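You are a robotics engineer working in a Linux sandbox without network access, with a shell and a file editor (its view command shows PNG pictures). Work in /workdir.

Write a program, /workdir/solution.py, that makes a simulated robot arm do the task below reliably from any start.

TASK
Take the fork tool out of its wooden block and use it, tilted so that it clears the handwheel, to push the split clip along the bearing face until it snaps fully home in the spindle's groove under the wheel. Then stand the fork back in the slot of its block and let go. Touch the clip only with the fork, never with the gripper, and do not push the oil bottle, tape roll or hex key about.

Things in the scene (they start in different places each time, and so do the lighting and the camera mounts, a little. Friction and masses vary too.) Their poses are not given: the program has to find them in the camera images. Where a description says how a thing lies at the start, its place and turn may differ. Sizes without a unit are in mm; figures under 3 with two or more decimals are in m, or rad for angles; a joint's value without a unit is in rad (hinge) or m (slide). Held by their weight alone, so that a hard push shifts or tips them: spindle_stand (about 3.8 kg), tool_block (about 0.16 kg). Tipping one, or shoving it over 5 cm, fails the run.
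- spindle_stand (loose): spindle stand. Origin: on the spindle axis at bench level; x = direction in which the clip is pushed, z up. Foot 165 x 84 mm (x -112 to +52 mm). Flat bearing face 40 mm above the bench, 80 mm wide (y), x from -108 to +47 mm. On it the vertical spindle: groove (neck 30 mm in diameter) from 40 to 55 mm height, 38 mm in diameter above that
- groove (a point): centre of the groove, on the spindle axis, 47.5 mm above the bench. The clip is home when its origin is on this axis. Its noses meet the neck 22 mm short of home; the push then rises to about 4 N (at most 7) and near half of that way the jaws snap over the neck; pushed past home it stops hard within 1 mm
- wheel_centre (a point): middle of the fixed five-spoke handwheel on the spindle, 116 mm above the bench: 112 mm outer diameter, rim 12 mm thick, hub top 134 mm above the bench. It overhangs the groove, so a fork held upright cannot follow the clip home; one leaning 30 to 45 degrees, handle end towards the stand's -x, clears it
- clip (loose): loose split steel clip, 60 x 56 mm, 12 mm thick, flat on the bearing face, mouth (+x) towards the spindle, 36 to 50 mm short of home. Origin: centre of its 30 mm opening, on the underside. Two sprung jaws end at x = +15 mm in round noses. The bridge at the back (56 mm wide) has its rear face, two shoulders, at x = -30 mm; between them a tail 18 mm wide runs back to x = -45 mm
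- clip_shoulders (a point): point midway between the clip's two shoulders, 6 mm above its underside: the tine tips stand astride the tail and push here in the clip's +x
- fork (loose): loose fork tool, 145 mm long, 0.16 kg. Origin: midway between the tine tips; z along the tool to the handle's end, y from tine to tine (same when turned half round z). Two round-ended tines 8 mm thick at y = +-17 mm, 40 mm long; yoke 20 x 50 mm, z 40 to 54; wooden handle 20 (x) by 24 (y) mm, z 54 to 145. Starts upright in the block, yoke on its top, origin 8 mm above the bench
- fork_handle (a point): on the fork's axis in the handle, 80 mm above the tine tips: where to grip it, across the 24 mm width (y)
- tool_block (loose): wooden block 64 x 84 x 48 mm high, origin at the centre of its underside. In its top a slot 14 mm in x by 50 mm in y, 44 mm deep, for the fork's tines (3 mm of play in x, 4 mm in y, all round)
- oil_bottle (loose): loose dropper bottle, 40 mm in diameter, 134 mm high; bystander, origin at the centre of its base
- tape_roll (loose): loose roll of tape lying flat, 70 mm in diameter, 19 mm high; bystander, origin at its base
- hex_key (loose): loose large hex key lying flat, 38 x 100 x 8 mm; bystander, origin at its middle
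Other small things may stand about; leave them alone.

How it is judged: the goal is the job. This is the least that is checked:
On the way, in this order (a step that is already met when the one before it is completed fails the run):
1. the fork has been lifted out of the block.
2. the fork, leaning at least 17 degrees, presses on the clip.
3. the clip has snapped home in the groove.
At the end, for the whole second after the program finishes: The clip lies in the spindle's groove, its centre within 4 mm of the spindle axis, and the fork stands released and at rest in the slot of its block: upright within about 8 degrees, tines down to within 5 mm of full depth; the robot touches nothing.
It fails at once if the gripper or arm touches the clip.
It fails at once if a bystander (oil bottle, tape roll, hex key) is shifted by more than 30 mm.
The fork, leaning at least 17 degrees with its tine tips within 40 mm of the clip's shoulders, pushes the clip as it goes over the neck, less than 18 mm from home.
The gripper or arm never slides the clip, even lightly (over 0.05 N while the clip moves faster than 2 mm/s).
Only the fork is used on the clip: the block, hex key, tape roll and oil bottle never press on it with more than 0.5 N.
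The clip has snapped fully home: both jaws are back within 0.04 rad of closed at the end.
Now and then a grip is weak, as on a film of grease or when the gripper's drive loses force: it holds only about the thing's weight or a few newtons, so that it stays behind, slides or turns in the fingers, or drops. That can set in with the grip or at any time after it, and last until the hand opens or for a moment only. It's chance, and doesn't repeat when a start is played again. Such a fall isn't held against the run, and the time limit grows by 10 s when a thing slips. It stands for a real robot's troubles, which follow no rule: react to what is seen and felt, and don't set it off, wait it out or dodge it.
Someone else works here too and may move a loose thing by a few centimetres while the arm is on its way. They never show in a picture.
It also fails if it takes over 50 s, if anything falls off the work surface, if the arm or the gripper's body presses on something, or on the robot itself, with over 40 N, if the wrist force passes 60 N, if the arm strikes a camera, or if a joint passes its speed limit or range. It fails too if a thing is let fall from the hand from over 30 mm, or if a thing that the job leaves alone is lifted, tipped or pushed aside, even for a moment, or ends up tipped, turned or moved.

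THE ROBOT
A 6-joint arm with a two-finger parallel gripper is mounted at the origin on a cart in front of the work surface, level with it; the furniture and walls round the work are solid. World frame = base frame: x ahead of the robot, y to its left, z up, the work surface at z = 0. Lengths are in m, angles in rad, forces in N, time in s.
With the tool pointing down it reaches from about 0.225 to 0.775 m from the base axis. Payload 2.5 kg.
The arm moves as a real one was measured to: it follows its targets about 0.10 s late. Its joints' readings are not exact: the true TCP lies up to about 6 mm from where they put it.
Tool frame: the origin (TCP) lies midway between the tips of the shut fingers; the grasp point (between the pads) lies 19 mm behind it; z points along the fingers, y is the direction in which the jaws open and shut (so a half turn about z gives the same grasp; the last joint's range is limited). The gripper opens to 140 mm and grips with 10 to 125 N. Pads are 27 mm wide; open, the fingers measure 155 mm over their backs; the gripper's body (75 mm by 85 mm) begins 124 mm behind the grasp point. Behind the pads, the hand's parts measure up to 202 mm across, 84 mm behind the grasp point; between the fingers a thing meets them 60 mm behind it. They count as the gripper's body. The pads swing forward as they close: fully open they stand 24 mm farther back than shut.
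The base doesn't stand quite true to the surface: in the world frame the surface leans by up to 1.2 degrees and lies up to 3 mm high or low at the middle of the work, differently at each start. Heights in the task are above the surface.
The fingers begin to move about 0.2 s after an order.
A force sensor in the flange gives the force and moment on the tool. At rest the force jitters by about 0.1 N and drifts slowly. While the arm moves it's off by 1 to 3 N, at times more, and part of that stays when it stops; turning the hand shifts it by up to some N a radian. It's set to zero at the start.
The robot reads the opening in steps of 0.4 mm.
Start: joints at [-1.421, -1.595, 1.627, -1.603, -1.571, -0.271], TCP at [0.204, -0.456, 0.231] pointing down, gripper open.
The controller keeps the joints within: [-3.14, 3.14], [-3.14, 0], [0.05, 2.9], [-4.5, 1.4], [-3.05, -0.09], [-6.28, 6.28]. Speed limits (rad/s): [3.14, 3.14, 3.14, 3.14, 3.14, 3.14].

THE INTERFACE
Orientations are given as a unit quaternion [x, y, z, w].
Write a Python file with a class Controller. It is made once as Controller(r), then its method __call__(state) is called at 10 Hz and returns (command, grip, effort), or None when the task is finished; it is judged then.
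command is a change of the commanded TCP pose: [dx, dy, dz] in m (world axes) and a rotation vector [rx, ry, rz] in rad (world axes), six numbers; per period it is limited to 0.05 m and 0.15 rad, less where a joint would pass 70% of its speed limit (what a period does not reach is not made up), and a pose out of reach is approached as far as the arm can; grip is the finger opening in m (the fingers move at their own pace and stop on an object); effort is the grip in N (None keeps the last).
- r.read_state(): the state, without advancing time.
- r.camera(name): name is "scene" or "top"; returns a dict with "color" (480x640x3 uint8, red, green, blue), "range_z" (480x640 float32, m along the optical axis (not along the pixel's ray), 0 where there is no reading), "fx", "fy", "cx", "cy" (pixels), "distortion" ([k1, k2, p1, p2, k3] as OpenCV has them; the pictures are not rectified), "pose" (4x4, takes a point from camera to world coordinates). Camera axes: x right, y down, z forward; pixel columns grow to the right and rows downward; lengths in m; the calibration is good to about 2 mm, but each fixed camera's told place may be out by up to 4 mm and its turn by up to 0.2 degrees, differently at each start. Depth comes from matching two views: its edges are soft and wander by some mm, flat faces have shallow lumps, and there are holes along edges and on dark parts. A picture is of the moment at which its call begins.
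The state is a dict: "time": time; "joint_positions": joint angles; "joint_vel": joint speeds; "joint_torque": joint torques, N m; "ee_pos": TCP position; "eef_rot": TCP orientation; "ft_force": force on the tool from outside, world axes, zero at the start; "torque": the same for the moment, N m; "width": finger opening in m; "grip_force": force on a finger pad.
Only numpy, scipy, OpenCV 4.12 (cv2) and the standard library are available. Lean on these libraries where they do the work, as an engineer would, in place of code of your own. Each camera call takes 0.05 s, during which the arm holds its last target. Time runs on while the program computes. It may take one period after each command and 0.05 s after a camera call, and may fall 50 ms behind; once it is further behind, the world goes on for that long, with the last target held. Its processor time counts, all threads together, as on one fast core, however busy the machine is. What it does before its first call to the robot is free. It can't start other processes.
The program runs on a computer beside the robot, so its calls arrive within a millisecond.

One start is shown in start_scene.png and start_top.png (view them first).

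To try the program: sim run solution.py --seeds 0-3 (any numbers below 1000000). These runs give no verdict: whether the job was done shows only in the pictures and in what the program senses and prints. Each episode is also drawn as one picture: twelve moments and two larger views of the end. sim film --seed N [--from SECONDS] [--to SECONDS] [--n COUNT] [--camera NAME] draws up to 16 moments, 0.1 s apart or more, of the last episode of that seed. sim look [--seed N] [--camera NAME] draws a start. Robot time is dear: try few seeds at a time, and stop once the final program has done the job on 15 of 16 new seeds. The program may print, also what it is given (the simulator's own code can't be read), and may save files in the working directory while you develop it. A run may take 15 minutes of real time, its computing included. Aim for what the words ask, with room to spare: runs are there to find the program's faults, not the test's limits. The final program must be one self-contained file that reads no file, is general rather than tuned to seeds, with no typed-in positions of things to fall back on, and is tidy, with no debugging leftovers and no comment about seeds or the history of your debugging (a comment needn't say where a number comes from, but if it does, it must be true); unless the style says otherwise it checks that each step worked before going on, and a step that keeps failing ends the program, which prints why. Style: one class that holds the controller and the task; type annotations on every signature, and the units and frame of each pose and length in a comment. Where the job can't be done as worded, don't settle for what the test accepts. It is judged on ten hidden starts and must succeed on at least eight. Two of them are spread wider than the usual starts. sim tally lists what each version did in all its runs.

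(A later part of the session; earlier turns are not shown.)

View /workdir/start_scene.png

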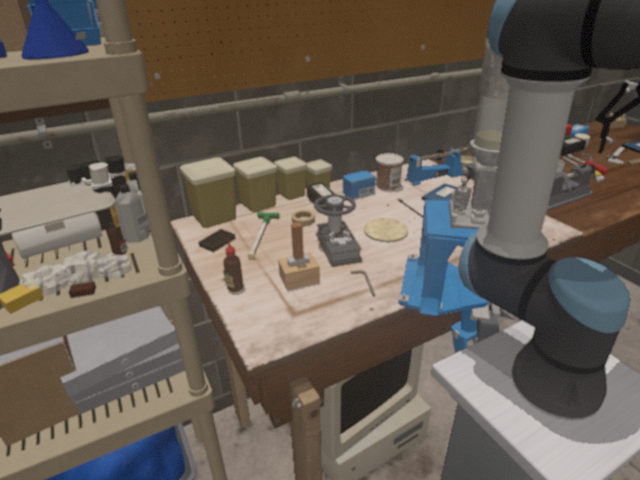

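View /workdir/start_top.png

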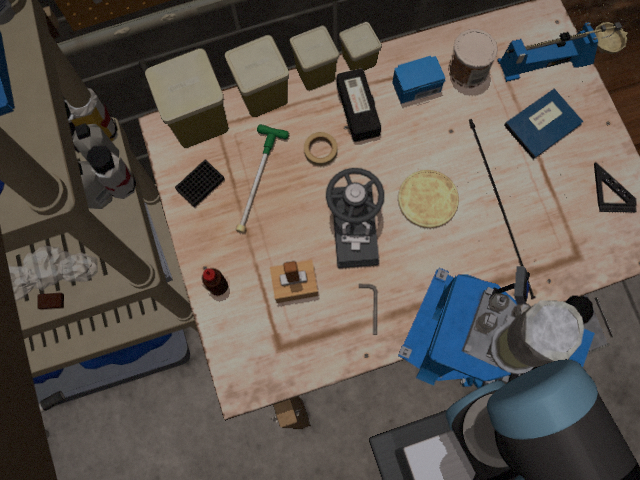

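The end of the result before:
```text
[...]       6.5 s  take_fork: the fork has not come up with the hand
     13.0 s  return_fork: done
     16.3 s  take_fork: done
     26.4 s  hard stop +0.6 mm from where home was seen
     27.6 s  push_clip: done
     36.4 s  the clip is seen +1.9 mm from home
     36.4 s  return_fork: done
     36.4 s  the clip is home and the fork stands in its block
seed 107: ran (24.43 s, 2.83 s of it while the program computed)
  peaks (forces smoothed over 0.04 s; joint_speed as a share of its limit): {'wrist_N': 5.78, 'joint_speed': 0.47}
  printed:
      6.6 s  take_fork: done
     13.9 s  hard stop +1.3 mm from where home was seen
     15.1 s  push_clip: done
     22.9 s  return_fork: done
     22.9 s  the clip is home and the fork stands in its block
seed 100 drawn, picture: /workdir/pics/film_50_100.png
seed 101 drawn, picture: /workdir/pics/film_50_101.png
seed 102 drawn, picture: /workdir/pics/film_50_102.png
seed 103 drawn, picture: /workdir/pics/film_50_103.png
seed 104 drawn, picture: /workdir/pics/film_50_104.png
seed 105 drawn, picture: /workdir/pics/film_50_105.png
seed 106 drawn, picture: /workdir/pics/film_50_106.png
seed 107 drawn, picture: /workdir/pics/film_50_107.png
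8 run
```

```bash
cd /workdir; sim run solution.py --seeds 108-115; sim tally | tail -4
```

```text
seed 108: ran (36.5 s, 4.6 s of it while the program computed)
  peaks (forces smoothed over 0.04 s; joint_speed as a share of its limit): {'wrist_N': 17.53, 'joint_speed': 0.44}
  printed:
      6.6 s  take_fork: done
      8.5 s  push_clip: the grip has given way
     15.7 s  return_fork: done
     19.0 s  take_fork: done
     26.4 s  hard stop -0.2 mm from where home was seen
     27.5 s  push_clip: done
     34.8 s  the clip is seen +2.8 mm from home
     34.8 s  return_fork: done
     34.8 s  the clip is home and the fork stands in its block
seed 109: ran (24.72 s, 2.62 s of it while the program computed)
  peaks (forces smoothed over 0.04 s; joint_speed as a share of its limit): {'wrist_N': 10.24, 'joint_speed': 0.43}
  printed:
      6.7 s  take_fork: done
     14.4 s  hard stop +0.6 mm from where home was seen
     15.5 s  push_clip: done
     23.1 s  return_fork: done
     23.1 s  the clip is home and the fork stands in its block
seed 110: ran (24.79 s, 2.79 s of it while the program computed)
  peaks (forces smoothed over 0.04 s; joint_speed as a share of its limit): {'wrist_N': 4.62, 'joint_speed': 0.44}
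  printed:
      6.7 s  take_fork: done
     14.5 s  hard stop -0.2 mm from where home was seen
     15.6 s  push_clip: done
     23.2 s  the clip is seen -2.3 mm from home
     23.2 s  return_fork: done
     23.2 s  the clip is home and the fork stands in its block
seed 111: ran (25.57 s, 3.57 s of it while the program computed)
  peaks (forces smoothed over 0.04 s; joint_speed as a share of its limit): {'wrist_N': 7.73, 'joint_speed': 0.46}
  printed:
      7.0 s  take_fork: done
     15.1 s  hard stop +1.3 mm from where home was seen
     16.2 s  push_clip: done
     23.9 s  return_fork: done
     23.9 s  the clip is home and the fork stands in its block
seed 112: ran (24.36 s, 2.96 s of it while the program computed)
  peaks (forces smoothed over 0.04 s; joint_speed as a share of its limit): {'wrist_N': 5.42, 'joint_speed': 0.5}
  printed:
      6.8 s  take_fork: done
     14.1 s  hard stop +0.7 mm from where home was seen
     15.2 s  push_clip: done
     22.8 s  the clip is seen +2.7 mm from home
     22.8 s  return_fork: done
     22.8 s  the clip is home and the fork stands in its block
seed 113: ran (23.84 s, 2.84 s of it while the program computed)
  peaks (forces smoothed over 0.04 s; joint_speed as a share of its limit): {'wrist_N': 13.57, 'joint_speed': 0.48}
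  printed:
      6.7 s  take_fork: done
     13.8 s  hard stop -0.2 mm from where home was seen
     14.9 s  push_clip: done
     22.3 s  the clip is seen +4.3 mm from home
     22.3 s  return_fork: done
     22.3 s  the clip is home and the fork stands in its block
seed 114: ran (33.98 s, 4.28 s of it while the program computed)
  peaks (forces smoothed over 0.04 s; joint_speed as a share of its limit): {'wrist_N': 8.78, 'joint_speed': 0.5}
  printed:
      6.6 s  the fork's tips have slipped by 16 mm
      6.6 s  take_fork: the fork has not come up with the hand
     12.6 s  return_fork: done
     16.4 s  take_fork: done
     24.2 s  hard stop +1.3 mm from where home was seen
     25.3 s  push_clip: done
     32.4 s  the clip is seen +3.0 mm from home
     32.4 s  return_fork: done
     32.4 s  the clip is home and the fork stands in its block
seed 115: ran (25.09 s, 3.49 s of it while the program computed)
  peaks (forces smoothed over 0.04 s; joint_speed as a share of its limit): {'wrist_N': 8.11, 'joint_speed': 0.48}
  printed:
      6.7 s  take_fork: done
     14.9 s  hard stop +2.3 mm from where home was seen
     16.0 s  push_clip: done
     23.6 s  return_fork: done
     23.6 s  the clip is home and the fork stands in its block
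seed 108 drawn, picture: /workdir/pics/film_58_108.png
seed 109 drawn, picture: /workdir/pics/film_58_109.png
seed 110 drawn, picture: /workdir/pics/film_58_110.png
seed 111 drawn, picture: /workdir/pics/film_58_111.png
seed 112 drawn, picture: /workdir/pics/film_58_112.png
seed 113 drawn, picture: /workdir/pics/film_58_113.png
seed 114 drawn, picture: /workdir/pics/film_58_114.png
seed 115 drawn, picture: /workdir/pics/film_58_115.png
8 run
version 11, dbg.py: 1 runs, on seeds 13; peak wrist force 5 N, highest fall 0 mm, largest shift of a thing to be left alone 0 mm
version 12, dbg.py: 1 runs, on seeds 7; peak wrist force 8 N, highest fall 10 mm, largest shift of a thing to be left alone 0 mm
version 13, dbg.py: 2 runs, on seeds 2-3; peak wrist force 8 N, highest fall 754 mm, largest shift of a thing to be left alone 0 mm
version 14, solution.py as it stands: 16 runs, on seeds 100-115; peak wrist force 18 N, highest fall 0 mm, largest shift of a thing to be left alone 0 mm
```

```bash
cd /workdir; python3 - <<'E'
import cv2,glob,numpy as np
T=[]
for s in range(100,116):
    im=cv2.imread(glob.glob(f'pics/film_*_{s}.png')[0])
    t=np.hstack([im[790:1070,150:400],im[820:1030,770:980].repeat(4,0).repeat(4,1)[::3,::3]])
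    t=cv2.resize(t,None,fx=1.75,fy=1.75,interpolation=cv2.INTER_CUBIC);cv2.putText(t,str(s),(5,25),0,.9,(0,0,255),2);T.append(t)
for k in(0,1): cv2.imwrite(f'pics/end{k}.png',np.vstack([np.hstack(T[i:i+2]) for i in range(8*k,8*k+8,2)]))
E
grep -nE "DBG|dbg|seed|open\(|pickle" solution.py; sim tally; mkdir -p dev; mv cap.py v?.py t?.py u.py ed.py show.py inj.py dbg*.py dev/; rm -rf log data __pycache__; ls
```

View /workdir/pics/end0.png

View /workdir/pics/end1.png

```text
versions 1-2: 14 runs
version 3, dbg.py: 6 runs, on seeds 3-8; peak wrist force 0 N, highest fall 0 mm, largest shift of a thing to be left alone 0 mm
version 4, dbg.py: 4 runs, on seeds 3-6; peak wrist force 17 N, highest fall 0 mm, largest shift of a thing to be left alone 0 mm
version 5, dbg.py: 2 runs, on seeds 4-5; peak wrist force 8 N, highest fall 0 mm, largest shift of a thing to be left alone 0 mm
version 6, dbg.py: 8 runs, on seeds 4-5,7-12; peak wrist force 16 N, highest fall 0 mm, largest shift of a thing to be left alone 0 mm
version 7, dbg.py: 1 runs, on seeds 0; peak wrist force 7 N, highest fall 17 mm, largest shift of a thing to be left alone 0 mm
version 8, dbg.py: 1 runs, on seeds 2; peak wrist force 47 N, highest fall 1042 mm, largest shift of a thing to be left alone 0 mm
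version 9, dbg.py: 1 runs, on seeds 9; peak wrist force 18 N, highest fall 1 mm, largest shift of a thing to be left alone 0 mm
version 10, dbg.py: 1 runs, on seeds 1; peak wrist force 5 N, highest fall 0 mm, largest shift of a thing to be left alone 0 mm
version 11, dbg.py: 1 runs, on seeds 13; peak wrist force 5 N, highest fall 0 mm, largest shift of a thing to be left alone 0 mm
version 12, dbg.py: 1 runs, on seeds 7; peak wrist force 8 N, highest fall 10 mm, largest shift of a thing to be left alone 0 mm
version 13, dbg.py: 2 runs, on seeds 2-3; peak wrist force 8 N, highest fall 754 mm, largest shift of a thing to be left alone 0 mm
version 14, solution.py as it stands: 16 runs, on seeds 100-115; peak wrist force 18 N, highest fall 0 mm, largest shift of a thing to be left alone 0 mm
dev
pics
solution.py
start_scene.png
start_top.png
```

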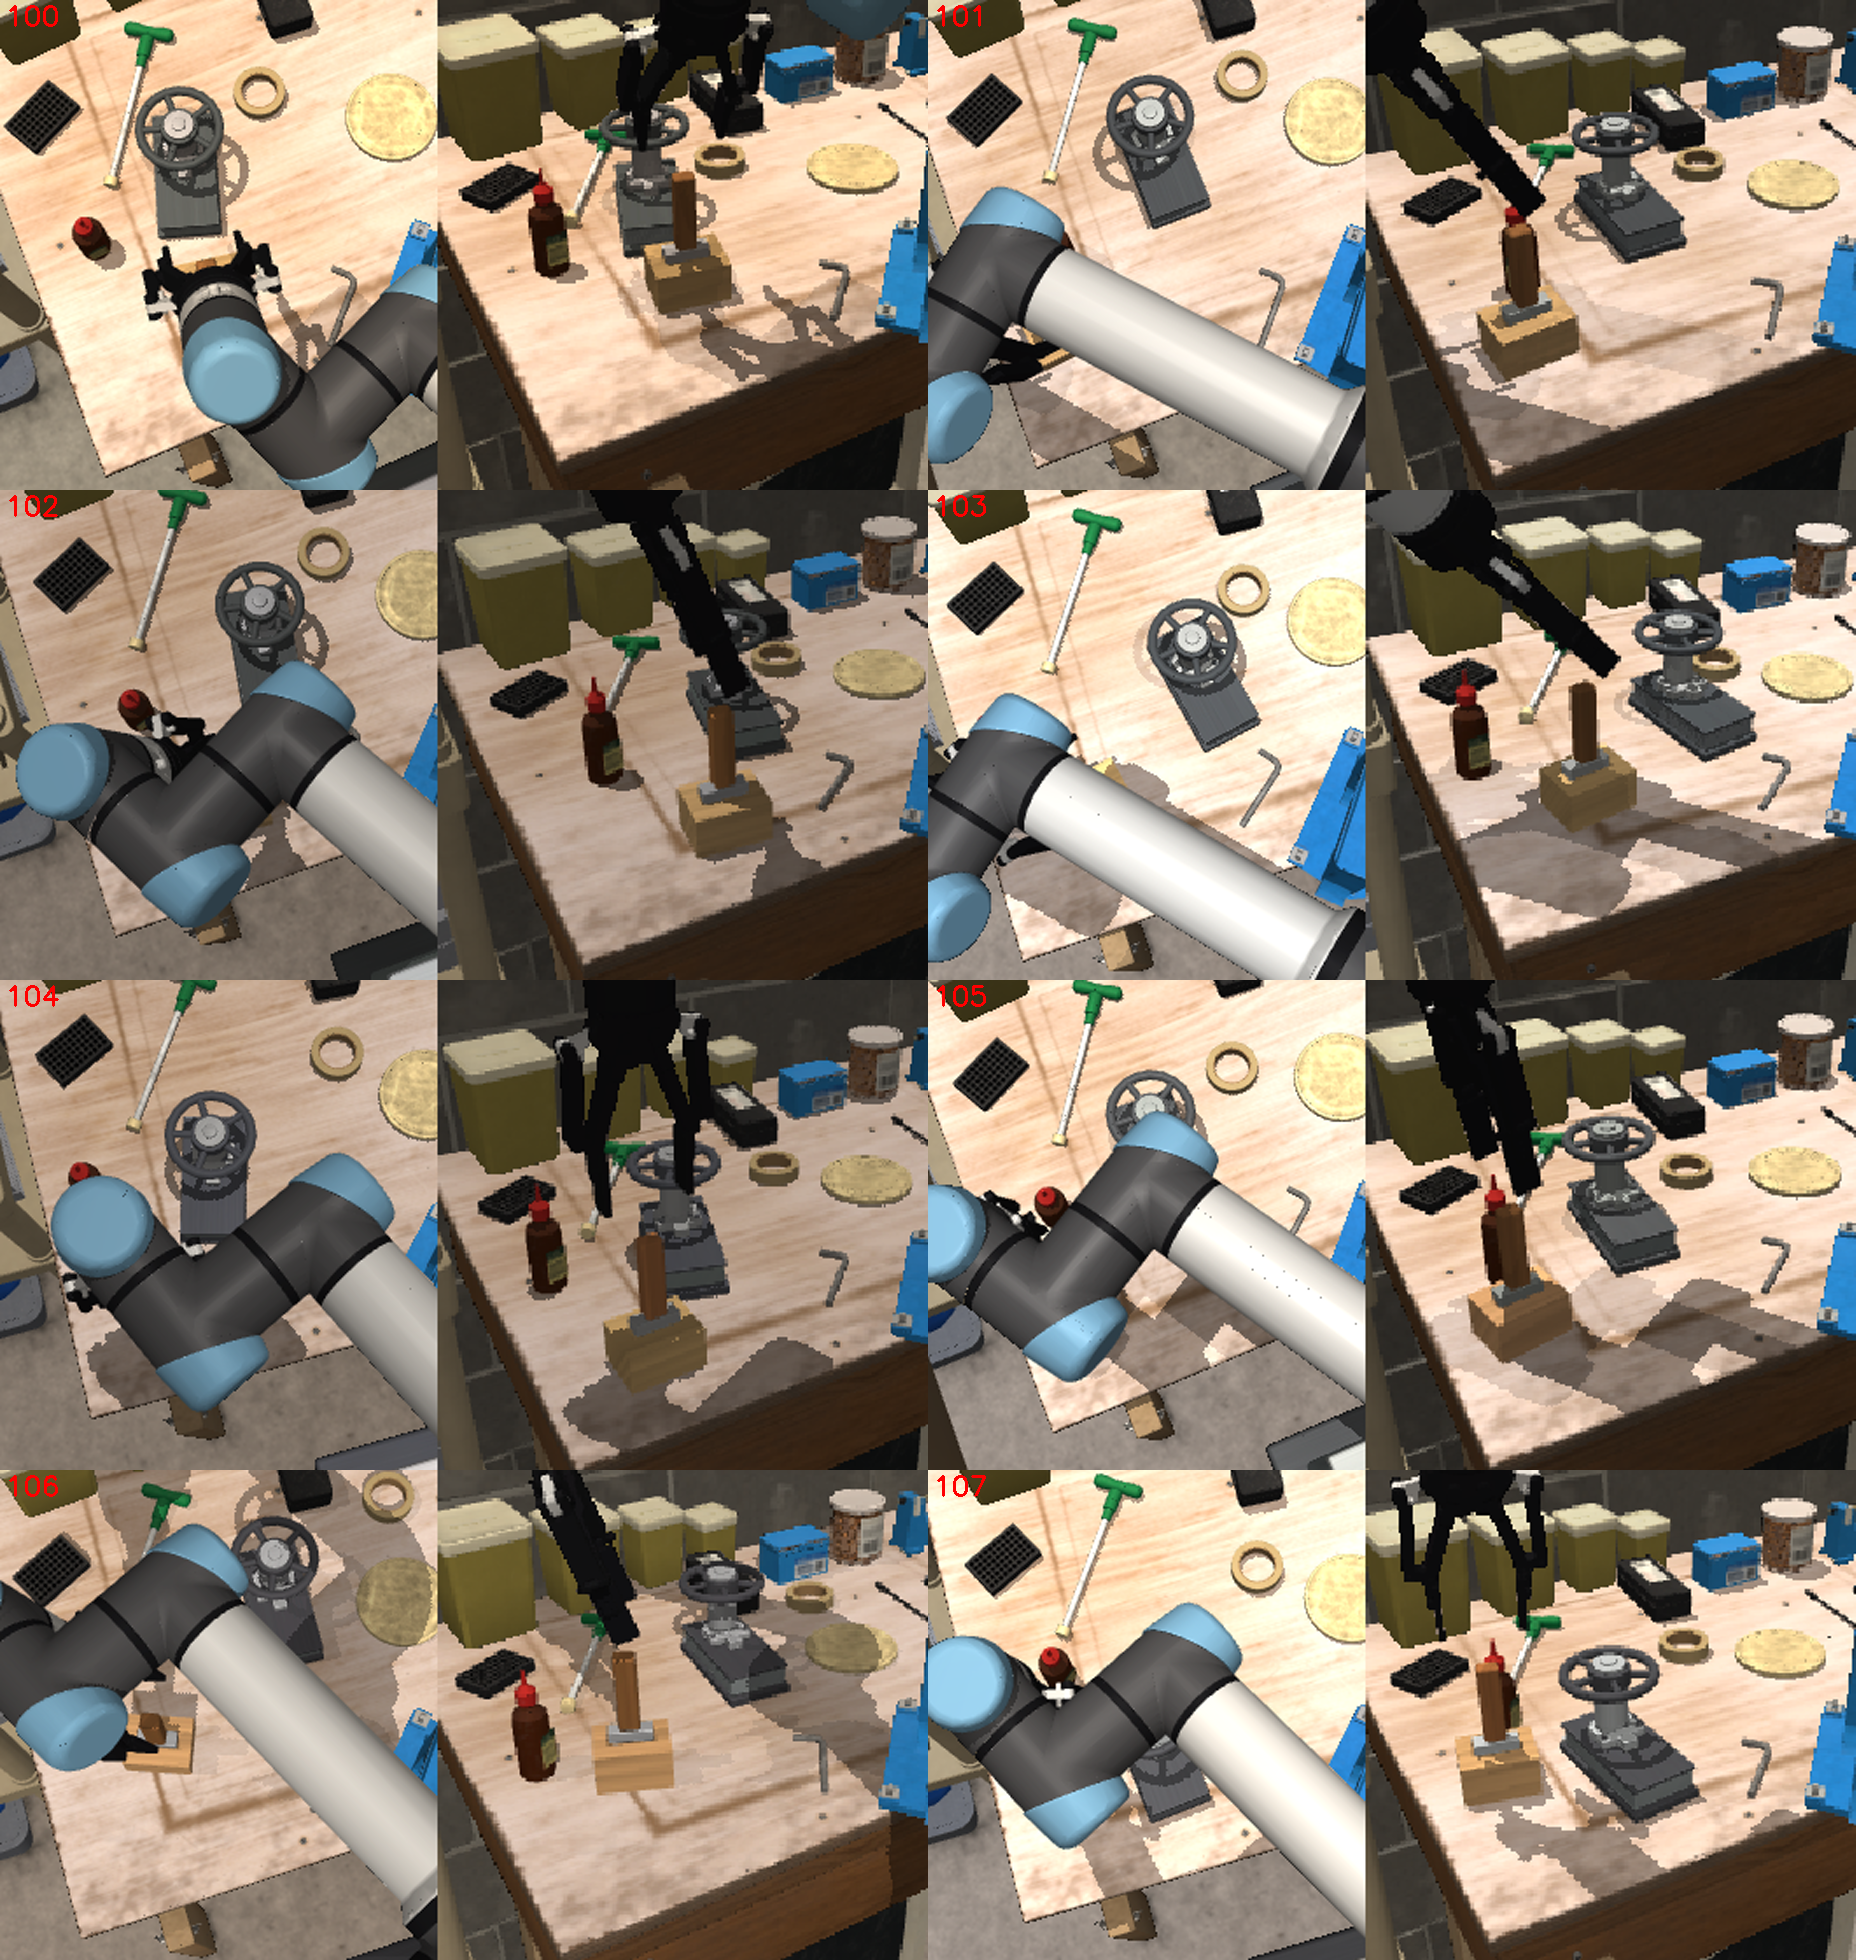

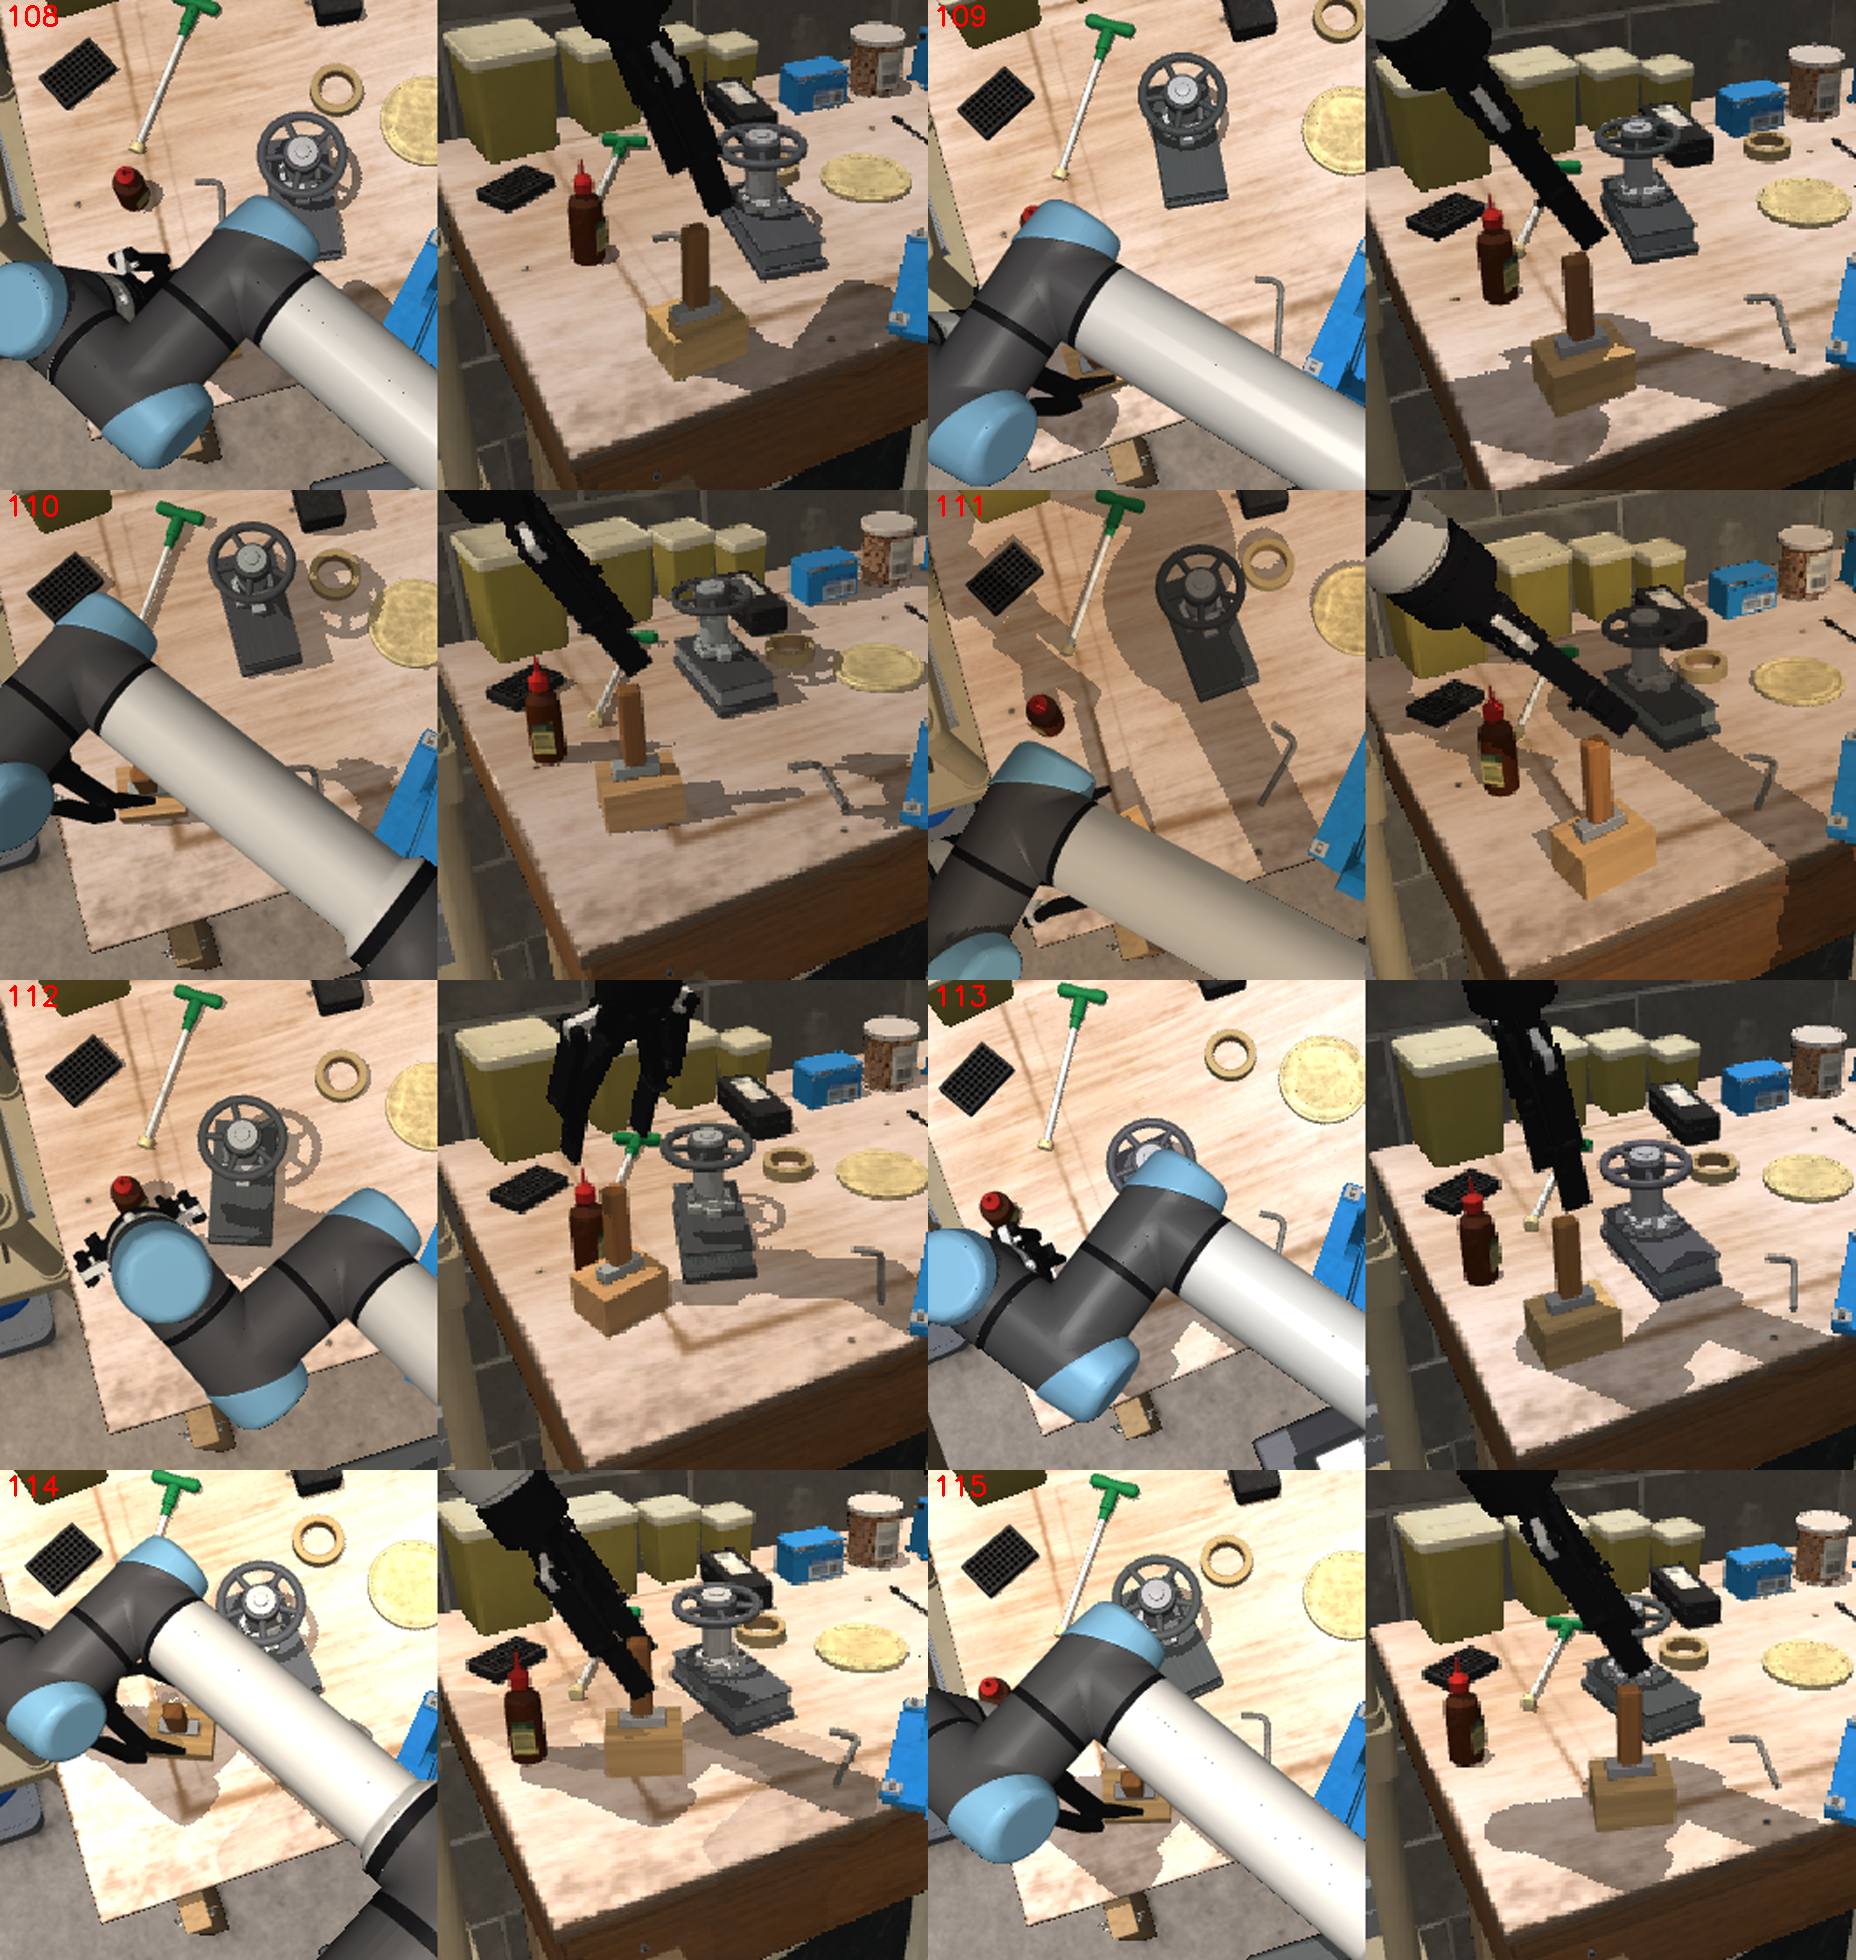

